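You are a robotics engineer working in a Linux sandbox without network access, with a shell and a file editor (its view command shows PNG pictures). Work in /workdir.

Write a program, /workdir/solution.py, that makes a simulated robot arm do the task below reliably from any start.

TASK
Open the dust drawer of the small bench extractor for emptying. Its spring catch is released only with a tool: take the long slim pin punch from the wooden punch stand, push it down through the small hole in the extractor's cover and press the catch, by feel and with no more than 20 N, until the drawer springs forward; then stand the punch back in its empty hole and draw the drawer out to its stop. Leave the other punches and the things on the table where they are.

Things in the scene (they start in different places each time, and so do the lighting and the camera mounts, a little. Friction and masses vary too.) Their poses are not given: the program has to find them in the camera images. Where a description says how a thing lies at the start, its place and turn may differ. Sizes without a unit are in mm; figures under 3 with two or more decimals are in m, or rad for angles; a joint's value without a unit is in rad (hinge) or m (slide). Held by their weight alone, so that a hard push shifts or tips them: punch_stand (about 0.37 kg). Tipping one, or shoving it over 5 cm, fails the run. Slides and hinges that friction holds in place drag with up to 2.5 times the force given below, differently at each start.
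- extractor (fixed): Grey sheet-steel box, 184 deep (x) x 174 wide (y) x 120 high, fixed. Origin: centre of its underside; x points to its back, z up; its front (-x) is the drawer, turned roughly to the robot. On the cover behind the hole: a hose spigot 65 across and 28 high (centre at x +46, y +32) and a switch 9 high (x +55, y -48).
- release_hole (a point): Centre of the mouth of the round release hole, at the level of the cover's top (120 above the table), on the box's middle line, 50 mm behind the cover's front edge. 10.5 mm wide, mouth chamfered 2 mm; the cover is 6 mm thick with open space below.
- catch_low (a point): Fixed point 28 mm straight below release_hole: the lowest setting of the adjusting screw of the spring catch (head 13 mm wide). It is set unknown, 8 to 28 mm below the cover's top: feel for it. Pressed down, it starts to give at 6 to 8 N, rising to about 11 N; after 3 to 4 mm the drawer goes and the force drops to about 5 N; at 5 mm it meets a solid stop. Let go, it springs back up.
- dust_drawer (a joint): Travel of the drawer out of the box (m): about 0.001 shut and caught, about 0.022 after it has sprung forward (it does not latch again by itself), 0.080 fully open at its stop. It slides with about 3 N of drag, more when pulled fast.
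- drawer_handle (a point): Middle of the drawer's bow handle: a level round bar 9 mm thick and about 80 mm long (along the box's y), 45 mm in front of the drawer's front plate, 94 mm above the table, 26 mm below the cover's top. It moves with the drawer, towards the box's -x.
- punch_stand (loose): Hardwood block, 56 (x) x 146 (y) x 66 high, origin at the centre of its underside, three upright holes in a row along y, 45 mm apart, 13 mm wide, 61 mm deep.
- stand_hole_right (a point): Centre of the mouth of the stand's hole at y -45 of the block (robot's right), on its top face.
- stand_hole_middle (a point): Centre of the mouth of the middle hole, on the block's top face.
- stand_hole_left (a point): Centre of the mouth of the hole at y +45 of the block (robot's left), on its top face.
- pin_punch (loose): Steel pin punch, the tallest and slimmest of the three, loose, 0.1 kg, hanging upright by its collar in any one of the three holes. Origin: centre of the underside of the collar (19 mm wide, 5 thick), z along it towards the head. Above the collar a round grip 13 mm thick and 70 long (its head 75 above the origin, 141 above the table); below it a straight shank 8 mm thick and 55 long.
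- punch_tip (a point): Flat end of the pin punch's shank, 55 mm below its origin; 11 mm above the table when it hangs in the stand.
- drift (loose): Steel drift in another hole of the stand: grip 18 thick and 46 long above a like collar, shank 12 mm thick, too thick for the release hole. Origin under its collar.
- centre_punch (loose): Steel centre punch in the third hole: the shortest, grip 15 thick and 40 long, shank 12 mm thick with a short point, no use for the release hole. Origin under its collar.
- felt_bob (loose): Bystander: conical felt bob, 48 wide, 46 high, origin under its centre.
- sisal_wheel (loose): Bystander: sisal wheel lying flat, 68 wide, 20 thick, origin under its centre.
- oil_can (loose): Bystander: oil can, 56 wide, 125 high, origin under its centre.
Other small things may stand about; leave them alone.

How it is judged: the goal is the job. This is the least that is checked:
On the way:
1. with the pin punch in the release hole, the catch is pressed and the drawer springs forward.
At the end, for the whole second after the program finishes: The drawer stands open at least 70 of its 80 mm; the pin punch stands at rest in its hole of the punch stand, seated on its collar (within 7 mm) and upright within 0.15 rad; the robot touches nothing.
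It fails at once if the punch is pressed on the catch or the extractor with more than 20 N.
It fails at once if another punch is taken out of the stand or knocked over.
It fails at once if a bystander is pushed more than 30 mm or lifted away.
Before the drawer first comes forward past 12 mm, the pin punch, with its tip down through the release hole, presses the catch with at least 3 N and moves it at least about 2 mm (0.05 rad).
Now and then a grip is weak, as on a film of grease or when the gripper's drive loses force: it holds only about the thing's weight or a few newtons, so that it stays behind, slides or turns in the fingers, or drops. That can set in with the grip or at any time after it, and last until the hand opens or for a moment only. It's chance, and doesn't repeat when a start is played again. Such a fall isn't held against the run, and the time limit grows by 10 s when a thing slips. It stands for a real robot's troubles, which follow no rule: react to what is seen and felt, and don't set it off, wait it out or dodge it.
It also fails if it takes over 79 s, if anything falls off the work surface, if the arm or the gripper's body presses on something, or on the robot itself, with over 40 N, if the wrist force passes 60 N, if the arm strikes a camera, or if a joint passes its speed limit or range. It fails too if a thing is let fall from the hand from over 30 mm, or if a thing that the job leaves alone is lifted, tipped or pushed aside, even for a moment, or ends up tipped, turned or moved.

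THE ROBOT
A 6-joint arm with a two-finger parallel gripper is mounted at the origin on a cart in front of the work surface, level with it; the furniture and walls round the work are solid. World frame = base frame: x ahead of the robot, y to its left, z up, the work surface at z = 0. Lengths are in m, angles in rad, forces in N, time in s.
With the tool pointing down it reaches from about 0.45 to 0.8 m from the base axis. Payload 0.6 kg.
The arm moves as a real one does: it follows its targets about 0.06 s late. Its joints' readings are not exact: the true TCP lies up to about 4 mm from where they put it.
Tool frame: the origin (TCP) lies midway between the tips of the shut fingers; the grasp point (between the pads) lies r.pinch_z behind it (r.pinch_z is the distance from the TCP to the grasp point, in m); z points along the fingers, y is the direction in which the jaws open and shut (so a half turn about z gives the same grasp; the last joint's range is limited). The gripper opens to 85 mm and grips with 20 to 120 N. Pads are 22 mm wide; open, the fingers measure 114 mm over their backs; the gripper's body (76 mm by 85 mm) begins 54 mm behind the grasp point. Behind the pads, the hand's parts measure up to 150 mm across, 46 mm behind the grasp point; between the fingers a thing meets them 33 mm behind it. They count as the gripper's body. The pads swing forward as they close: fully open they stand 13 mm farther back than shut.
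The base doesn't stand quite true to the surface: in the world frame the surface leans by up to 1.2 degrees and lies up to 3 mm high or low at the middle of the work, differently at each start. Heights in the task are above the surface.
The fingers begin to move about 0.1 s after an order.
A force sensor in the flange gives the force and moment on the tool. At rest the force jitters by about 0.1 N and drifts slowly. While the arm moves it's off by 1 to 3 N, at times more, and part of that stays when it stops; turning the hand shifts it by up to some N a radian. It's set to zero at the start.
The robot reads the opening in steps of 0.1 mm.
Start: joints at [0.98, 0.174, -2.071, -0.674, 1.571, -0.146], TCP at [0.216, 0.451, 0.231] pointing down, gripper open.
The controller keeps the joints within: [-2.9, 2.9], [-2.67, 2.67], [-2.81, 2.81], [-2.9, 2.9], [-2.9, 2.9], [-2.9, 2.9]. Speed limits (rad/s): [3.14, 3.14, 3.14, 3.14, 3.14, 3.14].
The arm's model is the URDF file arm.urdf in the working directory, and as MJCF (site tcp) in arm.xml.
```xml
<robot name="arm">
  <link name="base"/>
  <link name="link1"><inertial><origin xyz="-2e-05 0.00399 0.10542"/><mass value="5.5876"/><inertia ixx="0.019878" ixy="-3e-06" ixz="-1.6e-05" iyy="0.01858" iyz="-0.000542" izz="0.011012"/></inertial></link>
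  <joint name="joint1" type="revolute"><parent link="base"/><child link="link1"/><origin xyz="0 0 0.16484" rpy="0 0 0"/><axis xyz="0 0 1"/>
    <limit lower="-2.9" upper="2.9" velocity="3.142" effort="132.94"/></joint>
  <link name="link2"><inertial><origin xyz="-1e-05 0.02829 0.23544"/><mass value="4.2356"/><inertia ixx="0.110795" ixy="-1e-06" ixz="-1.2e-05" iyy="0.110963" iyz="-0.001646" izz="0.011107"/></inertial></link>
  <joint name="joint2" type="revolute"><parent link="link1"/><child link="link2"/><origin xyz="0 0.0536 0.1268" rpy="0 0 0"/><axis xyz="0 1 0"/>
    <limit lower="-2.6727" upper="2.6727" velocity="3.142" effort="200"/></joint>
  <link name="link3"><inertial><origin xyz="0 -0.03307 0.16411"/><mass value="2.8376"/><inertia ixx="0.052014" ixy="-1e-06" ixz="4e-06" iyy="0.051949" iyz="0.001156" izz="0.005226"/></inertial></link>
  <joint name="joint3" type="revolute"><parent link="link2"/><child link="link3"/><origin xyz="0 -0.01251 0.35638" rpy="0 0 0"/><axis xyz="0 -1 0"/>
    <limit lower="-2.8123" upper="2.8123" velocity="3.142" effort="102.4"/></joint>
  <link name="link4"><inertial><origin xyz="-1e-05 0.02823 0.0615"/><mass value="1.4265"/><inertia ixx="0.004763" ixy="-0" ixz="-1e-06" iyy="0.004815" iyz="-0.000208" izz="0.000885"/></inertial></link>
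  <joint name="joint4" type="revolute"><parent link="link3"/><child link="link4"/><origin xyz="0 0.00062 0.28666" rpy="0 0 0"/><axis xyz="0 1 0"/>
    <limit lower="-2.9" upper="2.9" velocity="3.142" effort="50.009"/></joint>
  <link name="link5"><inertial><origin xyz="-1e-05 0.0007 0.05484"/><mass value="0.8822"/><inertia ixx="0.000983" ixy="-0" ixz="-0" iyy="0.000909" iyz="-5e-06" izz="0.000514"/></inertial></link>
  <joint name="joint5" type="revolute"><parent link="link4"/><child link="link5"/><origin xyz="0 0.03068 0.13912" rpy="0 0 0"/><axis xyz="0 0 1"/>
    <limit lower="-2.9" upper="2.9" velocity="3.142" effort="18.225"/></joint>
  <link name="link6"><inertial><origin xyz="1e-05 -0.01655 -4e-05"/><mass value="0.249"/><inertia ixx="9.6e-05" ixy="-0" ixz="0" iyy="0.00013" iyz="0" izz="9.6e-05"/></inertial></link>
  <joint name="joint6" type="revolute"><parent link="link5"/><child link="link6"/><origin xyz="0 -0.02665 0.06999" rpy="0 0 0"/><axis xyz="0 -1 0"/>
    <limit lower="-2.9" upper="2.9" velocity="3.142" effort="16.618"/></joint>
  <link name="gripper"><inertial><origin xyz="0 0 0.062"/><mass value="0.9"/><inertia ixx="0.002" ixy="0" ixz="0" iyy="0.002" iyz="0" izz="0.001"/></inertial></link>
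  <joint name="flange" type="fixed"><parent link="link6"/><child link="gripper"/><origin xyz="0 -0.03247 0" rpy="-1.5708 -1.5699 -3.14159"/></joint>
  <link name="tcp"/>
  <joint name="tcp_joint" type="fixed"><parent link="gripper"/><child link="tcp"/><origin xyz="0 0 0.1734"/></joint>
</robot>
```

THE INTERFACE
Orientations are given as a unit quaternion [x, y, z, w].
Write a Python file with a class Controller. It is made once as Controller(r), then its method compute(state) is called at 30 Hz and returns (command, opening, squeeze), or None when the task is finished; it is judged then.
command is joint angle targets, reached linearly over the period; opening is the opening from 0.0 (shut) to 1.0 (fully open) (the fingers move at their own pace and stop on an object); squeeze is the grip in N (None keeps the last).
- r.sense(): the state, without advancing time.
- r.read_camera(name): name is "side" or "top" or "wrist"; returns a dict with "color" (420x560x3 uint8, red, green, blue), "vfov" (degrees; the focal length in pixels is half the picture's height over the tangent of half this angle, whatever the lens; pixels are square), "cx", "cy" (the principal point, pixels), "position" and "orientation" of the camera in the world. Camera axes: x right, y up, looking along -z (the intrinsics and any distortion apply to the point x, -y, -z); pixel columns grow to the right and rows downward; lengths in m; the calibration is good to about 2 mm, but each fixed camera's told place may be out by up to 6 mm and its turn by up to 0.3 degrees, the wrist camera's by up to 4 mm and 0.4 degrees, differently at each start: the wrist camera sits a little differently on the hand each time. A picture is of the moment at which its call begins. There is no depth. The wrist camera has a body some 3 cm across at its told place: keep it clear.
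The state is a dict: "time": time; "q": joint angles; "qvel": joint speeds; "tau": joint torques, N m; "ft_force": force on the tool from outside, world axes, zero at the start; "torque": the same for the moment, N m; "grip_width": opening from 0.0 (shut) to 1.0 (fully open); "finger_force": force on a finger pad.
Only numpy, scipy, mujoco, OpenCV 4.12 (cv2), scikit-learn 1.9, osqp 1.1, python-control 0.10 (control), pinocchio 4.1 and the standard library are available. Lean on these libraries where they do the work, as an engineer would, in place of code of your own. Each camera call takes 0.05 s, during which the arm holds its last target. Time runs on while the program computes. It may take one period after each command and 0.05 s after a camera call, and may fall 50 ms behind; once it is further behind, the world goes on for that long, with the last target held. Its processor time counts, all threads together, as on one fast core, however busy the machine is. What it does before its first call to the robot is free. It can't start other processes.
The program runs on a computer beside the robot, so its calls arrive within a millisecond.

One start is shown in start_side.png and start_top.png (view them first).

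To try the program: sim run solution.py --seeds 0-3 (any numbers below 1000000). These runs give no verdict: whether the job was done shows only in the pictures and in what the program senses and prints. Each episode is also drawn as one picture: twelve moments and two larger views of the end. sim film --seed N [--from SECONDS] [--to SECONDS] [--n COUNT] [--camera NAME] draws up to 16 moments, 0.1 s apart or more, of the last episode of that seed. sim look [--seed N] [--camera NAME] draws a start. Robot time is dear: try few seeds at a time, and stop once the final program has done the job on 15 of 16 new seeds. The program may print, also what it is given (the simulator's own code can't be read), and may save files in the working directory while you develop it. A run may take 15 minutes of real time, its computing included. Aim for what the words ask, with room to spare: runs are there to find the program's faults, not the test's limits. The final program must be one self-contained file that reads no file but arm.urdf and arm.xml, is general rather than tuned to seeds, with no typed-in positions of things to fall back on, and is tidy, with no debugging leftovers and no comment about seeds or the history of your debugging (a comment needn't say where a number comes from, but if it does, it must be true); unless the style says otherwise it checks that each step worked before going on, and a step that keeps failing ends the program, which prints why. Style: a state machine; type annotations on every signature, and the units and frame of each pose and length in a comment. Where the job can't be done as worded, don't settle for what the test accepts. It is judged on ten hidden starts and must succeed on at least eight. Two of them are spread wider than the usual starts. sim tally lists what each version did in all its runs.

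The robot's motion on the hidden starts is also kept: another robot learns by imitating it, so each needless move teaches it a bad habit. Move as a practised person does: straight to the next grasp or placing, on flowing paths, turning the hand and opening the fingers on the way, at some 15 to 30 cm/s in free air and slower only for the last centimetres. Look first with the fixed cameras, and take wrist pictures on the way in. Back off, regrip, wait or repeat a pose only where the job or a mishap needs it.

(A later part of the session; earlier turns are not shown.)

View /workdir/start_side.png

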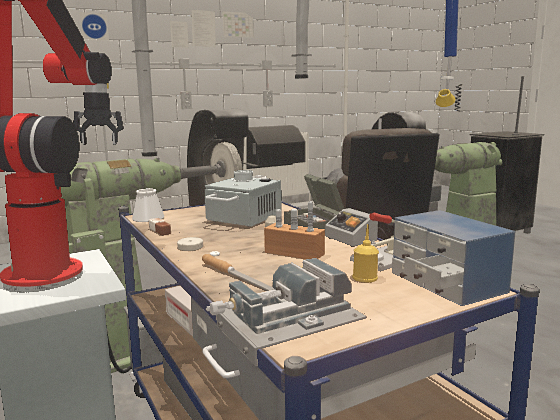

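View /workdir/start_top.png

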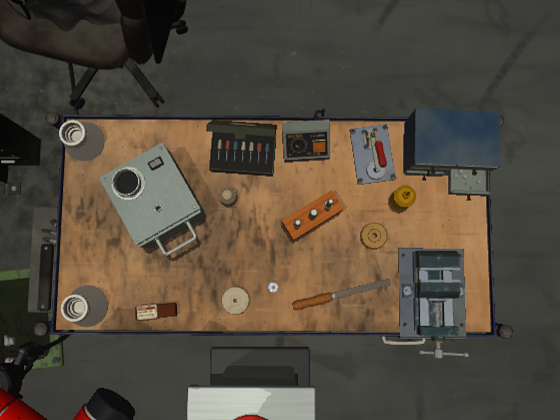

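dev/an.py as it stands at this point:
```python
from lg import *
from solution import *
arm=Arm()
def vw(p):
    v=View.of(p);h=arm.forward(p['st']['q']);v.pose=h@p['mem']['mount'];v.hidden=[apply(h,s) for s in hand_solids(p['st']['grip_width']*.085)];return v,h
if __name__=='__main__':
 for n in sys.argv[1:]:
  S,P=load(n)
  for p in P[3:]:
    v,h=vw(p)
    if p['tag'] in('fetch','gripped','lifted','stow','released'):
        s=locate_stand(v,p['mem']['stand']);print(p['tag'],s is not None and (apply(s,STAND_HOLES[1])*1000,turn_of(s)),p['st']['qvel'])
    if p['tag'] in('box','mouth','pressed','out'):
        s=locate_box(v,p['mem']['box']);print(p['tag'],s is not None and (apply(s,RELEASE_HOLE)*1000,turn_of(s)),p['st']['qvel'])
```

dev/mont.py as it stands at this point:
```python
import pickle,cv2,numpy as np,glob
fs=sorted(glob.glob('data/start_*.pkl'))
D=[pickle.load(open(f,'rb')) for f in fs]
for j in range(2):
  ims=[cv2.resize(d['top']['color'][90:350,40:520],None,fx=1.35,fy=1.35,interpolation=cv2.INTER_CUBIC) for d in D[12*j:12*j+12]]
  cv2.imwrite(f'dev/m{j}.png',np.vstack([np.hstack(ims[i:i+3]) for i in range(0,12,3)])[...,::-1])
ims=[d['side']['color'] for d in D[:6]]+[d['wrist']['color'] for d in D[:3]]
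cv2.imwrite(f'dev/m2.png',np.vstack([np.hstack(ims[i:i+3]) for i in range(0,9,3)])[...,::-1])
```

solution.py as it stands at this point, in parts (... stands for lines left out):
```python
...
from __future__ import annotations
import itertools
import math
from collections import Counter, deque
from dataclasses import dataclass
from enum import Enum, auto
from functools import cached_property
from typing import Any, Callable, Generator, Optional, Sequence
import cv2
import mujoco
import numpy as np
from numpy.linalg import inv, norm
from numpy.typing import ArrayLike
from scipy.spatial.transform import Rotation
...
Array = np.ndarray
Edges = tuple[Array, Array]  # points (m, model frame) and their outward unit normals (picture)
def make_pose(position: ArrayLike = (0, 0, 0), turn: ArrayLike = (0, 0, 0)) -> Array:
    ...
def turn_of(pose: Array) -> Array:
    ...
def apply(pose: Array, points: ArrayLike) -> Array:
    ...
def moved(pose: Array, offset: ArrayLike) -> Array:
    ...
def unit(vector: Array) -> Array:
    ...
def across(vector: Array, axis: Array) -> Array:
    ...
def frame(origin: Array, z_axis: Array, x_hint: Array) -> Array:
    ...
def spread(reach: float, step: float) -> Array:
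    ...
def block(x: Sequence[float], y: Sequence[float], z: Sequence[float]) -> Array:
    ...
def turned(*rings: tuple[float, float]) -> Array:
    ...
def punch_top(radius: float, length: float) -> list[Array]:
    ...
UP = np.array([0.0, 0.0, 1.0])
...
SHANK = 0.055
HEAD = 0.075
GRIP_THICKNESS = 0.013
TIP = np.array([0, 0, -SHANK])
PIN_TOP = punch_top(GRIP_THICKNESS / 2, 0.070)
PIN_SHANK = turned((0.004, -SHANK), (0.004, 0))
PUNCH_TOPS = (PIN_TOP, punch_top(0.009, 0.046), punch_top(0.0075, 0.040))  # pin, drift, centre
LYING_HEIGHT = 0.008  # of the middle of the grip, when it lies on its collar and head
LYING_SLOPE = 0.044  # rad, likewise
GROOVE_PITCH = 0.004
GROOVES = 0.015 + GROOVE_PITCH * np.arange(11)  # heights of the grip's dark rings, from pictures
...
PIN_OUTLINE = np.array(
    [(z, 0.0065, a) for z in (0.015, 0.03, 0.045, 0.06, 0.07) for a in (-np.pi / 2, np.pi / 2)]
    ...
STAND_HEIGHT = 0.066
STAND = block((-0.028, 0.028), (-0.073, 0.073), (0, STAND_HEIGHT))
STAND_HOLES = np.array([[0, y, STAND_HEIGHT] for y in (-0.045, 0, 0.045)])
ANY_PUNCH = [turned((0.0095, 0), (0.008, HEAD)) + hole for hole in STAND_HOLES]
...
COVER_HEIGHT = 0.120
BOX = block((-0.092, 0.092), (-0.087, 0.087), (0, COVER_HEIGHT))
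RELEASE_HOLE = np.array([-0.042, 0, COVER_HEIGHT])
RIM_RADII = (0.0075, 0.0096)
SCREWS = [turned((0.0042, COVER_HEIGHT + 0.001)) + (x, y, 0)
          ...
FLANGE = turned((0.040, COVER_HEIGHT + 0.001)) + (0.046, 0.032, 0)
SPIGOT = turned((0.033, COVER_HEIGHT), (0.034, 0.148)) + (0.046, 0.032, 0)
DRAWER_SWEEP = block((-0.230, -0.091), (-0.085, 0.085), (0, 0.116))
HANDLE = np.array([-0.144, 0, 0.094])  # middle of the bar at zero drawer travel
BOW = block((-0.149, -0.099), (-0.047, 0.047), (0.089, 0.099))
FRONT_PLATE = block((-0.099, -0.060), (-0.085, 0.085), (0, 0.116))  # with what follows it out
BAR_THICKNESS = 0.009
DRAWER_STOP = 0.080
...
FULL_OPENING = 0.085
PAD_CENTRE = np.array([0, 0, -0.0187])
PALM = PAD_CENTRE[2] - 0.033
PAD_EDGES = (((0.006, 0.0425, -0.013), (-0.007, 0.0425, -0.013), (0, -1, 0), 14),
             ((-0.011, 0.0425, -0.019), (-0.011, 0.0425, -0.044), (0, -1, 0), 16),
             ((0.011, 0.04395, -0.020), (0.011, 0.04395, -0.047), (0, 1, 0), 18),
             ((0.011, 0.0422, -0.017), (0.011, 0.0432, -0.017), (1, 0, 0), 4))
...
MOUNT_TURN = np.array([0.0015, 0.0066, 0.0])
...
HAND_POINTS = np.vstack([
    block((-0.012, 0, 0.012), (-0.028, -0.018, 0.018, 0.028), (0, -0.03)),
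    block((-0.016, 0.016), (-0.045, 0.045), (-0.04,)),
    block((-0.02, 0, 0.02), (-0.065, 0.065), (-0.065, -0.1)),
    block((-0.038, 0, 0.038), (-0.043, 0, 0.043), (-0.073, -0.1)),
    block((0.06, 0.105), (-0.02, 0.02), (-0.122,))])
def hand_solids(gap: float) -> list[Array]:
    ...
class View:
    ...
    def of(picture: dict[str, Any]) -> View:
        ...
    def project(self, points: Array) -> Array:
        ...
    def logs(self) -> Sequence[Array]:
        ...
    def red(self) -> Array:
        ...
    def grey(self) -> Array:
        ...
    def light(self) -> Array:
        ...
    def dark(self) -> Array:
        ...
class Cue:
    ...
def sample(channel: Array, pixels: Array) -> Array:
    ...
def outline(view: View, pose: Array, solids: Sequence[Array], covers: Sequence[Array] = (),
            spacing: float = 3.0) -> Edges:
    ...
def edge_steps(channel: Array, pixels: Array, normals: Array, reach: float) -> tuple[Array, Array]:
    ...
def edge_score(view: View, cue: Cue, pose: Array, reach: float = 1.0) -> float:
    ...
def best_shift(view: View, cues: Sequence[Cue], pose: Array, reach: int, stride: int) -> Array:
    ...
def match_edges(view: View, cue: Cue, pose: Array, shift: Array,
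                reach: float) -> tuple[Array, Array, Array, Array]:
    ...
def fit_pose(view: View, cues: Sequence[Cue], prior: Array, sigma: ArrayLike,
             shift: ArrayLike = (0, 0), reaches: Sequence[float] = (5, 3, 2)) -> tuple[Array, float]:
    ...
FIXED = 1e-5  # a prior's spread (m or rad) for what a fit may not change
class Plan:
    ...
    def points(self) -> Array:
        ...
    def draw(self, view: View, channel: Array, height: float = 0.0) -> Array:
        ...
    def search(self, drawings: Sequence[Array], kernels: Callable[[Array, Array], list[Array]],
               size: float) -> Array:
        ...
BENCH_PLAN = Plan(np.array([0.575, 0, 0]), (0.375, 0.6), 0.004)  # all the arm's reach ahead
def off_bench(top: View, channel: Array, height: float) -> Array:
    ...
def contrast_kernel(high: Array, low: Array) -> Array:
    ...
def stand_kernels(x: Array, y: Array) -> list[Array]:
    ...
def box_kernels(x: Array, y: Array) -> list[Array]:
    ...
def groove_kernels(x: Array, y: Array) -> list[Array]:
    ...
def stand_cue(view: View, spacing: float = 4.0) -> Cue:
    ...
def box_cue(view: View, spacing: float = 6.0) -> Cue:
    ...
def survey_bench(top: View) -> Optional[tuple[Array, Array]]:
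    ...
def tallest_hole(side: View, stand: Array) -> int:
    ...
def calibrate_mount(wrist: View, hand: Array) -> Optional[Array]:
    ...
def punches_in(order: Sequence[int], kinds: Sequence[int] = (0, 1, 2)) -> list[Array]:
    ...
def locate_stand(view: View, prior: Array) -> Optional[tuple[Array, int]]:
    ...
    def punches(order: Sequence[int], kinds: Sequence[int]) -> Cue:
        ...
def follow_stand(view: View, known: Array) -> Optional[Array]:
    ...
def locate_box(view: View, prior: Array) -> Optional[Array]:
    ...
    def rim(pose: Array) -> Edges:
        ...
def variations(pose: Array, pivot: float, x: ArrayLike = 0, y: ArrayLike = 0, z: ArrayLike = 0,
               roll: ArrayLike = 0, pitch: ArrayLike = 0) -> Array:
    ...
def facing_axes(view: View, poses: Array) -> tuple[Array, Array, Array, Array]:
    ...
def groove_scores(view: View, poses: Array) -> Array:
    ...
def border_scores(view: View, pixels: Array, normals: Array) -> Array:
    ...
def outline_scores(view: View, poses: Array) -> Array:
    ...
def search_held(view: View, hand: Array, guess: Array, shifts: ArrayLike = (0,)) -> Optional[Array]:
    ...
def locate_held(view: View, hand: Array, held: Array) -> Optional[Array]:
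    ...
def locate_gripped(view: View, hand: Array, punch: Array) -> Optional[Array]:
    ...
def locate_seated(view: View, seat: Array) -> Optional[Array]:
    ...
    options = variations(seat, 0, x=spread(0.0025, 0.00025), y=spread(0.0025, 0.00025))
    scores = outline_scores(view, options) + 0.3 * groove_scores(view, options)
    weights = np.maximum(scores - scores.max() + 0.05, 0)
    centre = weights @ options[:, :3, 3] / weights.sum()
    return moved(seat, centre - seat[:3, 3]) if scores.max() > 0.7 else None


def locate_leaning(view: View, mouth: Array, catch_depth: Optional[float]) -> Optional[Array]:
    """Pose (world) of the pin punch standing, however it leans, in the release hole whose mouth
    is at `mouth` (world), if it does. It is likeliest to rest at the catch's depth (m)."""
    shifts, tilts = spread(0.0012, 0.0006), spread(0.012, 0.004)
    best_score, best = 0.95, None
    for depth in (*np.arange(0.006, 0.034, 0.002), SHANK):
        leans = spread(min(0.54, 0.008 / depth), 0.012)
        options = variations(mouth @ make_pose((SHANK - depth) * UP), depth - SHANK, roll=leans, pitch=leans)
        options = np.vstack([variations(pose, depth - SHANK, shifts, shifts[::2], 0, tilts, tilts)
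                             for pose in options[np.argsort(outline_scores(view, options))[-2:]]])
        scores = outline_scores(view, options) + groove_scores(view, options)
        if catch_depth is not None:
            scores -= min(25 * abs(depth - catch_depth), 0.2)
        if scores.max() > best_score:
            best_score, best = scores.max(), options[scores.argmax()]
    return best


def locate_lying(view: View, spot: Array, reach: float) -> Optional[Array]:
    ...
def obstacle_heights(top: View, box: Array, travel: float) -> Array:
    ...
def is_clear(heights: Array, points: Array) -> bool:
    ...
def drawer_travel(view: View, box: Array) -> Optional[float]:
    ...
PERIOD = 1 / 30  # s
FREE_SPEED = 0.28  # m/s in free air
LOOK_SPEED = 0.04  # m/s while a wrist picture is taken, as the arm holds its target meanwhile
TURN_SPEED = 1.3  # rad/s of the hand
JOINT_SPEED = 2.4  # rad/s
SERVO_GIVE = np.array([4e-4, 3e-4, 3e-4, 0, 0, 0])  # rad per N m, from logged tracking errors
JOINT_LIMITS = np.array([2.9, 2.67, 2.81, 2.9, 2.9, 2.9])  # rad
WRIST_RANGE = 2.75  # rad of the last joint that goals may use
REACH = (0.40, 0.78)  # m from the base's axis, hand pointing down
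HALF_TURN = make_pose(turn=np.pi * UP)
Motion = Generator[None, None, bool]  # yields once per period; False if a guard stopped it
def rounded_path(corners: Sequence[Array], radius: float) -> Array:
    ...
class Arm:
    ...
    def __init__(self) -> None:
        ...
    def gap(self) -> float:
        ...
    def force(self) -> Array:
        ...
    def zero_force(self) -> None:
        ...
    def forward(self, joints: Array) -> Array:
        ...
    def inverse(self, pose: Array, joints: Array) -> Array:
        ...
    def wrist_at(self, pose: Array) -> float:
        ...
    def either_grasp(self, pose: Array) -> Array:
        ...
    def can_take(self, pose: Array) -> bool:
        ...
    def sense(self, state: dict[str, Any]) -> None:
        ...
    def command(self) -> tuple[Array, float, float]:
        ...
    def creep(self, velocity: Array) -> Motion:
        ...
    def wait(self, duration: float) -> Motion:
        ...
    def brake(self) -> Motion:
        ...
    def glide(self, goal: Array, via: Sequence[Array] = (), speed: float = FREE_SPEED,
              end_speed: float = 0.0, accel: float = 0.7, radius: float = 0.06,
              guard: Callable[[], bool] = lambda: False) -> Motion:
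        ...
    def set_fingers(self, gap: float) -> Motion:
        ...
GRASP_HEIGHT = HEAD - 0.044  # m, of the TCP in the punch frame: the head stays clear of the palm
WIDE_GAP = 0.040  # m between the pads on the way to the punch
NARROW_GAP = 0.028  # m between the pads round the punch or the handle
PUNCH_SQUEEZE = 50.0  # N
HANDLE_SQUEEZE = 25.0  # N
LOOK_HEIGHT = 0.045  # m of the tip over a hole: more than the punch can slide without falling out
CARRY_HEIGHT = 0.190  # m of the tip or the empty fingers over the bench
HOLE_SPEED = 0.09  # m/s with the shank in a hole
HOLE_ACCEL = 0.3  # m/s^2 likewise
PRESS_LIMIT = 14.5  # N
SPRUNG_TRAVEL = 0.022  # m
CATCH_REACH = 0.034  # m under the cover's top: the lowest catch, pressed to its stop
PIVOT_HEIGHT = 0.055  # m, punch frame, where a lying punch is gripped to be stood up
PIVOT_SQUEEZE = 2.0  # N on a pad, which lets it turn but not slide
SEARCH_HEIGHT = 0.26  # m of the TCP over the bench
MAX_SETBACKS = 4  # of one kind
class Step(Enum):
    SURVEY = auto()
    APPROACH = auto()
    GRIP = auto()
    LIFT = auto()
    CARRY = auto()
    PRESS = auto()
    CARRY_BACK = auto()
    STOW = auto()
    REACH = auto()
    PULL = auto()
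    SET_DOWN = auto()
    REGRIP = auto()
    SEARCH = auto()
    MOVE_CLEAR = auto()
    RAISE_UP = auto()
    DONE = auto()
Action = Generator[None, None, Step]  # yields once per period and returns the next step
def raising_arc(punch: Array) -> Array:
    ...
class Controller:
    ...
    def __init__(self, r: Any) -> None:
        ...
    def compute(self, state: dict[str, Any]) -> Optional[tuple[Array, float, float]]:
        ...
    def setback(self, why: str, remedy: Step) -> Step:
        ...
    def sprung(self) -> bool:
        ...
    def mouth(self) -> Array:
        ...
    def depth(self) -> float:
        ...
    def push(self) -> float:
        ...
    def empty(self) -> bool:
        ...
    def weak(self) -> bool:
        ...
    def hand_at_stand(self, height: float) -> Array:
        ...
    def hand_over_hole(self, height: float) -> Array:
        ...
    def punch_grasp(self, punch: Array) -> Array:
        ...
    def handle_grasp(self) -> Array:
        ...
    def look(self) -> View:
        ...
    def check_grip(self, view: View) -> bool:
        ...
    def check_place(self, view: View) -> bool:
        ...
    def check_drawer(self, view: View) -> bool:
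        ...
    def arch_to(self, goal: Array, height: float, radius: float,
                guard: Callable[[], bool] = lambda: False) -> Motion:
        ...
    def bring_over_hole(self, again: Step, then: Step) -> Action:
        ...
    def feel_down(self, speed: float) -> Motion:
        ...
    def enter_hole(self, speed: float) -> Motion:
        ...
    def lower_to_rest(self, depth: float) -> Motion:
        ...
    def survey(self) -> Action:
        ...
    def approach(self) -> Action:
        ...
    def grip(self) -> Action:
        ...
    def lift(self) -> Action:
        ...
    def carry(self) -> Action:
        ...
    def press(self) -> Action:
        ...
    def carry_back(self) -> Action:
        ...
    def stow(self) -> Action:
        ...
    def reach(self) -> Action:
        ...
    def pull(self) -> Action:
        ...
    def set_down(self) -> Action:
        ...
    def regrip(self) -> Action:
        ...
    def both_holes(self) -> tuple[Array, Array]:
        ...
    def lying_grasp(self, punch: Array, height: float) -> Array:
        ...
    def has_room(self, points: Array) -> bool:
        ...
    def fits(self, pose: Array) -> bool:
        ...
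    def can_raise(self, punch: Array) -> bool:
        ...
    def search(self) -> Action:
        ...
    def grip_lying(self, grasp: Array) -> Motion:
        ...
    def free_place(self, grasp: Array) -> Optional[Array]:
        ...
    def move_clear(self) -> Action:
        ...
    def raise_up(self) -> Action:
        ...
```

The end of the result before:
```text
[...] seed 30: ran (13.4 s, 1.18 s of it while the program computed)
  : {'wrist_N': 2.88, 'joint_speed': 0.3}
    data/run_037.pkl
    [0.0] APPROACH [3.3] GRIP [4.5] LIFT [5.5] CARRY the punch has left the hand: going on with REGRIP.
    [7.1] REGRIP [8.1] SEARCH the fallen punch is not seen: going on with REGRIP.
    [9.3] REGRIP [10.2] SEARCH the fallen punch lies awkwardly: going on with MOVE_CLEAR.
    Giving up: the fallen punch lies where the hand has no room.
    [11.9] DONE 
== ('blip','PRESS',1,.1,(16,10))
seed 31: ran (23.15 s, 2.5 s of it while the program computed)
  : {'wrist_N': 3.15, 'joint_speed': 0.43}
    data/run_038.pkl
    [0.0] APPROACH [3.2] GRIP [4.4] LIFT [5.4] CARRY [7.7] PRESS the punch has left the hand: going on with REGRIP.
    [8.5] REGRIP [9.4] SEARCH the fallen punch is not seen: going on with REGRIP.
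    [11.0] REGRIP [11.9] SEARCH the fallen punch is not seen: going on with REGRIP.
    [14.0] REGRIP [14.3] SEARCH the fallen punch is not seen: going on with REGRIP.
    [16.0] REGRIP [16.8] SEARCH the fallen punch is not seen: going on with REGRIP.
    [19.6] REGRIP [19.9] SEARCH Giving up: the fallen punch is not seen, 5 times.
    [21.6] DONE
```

```bash
cd /workdir; python - <<'E'
import sys; sys.path.insert(0,'dev')
from an import *
S,P=load(35)
grid([cv2.resize(p['color'][130:400,170:390],None,fx=1.4,fy=1.4) for p in P[7:19]],6,'dev/m2.png')
for p in P[7:19]: m=p['mem'];print(p['tag'],round(p['st']['time'],1),(m['held'][[0,2,0],[3,3,2]]*1000).round(1),m['punch'][:3,2],(apply(inv(m['box']@make_pose(RELEASE_HOLE))@m['punch'],TIP)*1000).round(1),m.get('catch_depth'),round(p['st']['finger_force']),round(p['st']['grip_width']*85,1))
ims=[]
for n,tags in ((36,('search',)),(37,('search',)),(38,('search','press','regrip'))):
  S,P=load(n)
  for p in [p for p in P if p['tag'] in tags][:5]:
    im=p['color'].copy();cv2.putText(im,f"{n} {p['tag']} {p['st']['time']:.1f}",(5,20),0,.7,(0,255,0),2);ims.append(im)
grid([cv2.resize(i,None,fx=.85,fy=.85,interpolation=cv2.INTER_AREA) for i in ims],4,'dev/m3.png')
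E
python dev/lg.py 35 9 19
```

View /workdir/dev/m1.png

View /workdir/dev/m2.png

View /workdir/dev/m3.png

```text
press 10.0 [  0.7  31.4 -12.5] [-0.0029 -0.0105  0.9999] [-192.5 -110.2 -112. ] None 50 11.6
lift 10.3 [  0.7  31.4 -12.5] [-0.0029 -0.0105  0.9999] [-192.5 -110.2 -112. ] 0.021324028942708968 0 14.0
regrip 11.5 [  0.7  24.2 -14.5] [-0.0029 -0.0105  0.9999] [-192.5 -110.2 -112. ] 0.021324028942708968 0 40.1
grip 12.5 [  0.7  24.2 -14.5] [ 0.008  -0.0345  0.9994] [ -1.2   0.6 -22. ] 0.021324028942708968 50 11.6
lift 12.7 [ 0.2 31.  12.1] [ 0.008  -0.0345  0.9994] [ -1.2   0.6 -22. ] 0.021324028942708968 21 12.2
regrip 14.2 [ 0.2 31.  12.1] [ 0.008  -0.0345  0.9994] [ -1.2   0.6 -22. ] 0.021324028942708968 0 40.1
grip 15.4 [ 0.2 31.  12.1] [-0.0041 -0.021   0.9998] [ -0.5   0.2 -20. ] 0.021324028942708968 50 11.6
lift 15.6 [-0.2 31.  -0. ] [-0.0041 -0.021   0.9998] [ -0.5   0.2 -20. ] 0.021324028942708968 16 12.4
regrip 17.1 [-0.2 31.  -0. ] [-0.0041 -0.021   0.9998] [ -0.5   0.2 -20. ] 0.021324028942708968 0 40.1
grip 18.1 [-0.2 31.  -0. ] [ 0.0012 -0.0295  0.9996] [ -1.1   0.4 -22. ] 0.021324028942708968 50 11.6
lift 18.7 [ 0.5 31.   4.1] [ 0.0012 -0.0295  0.9996] [ -1.1   0.4 -22. ] 0.021324028942708968 50 11.6
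bring_over_hole 20.4 [ 0.5 31.   4.1] [ 0.0012 -0.0295  0.9996] [ -1.1   0.4 -22. ] 0.021324028942708968 50 11.6
```

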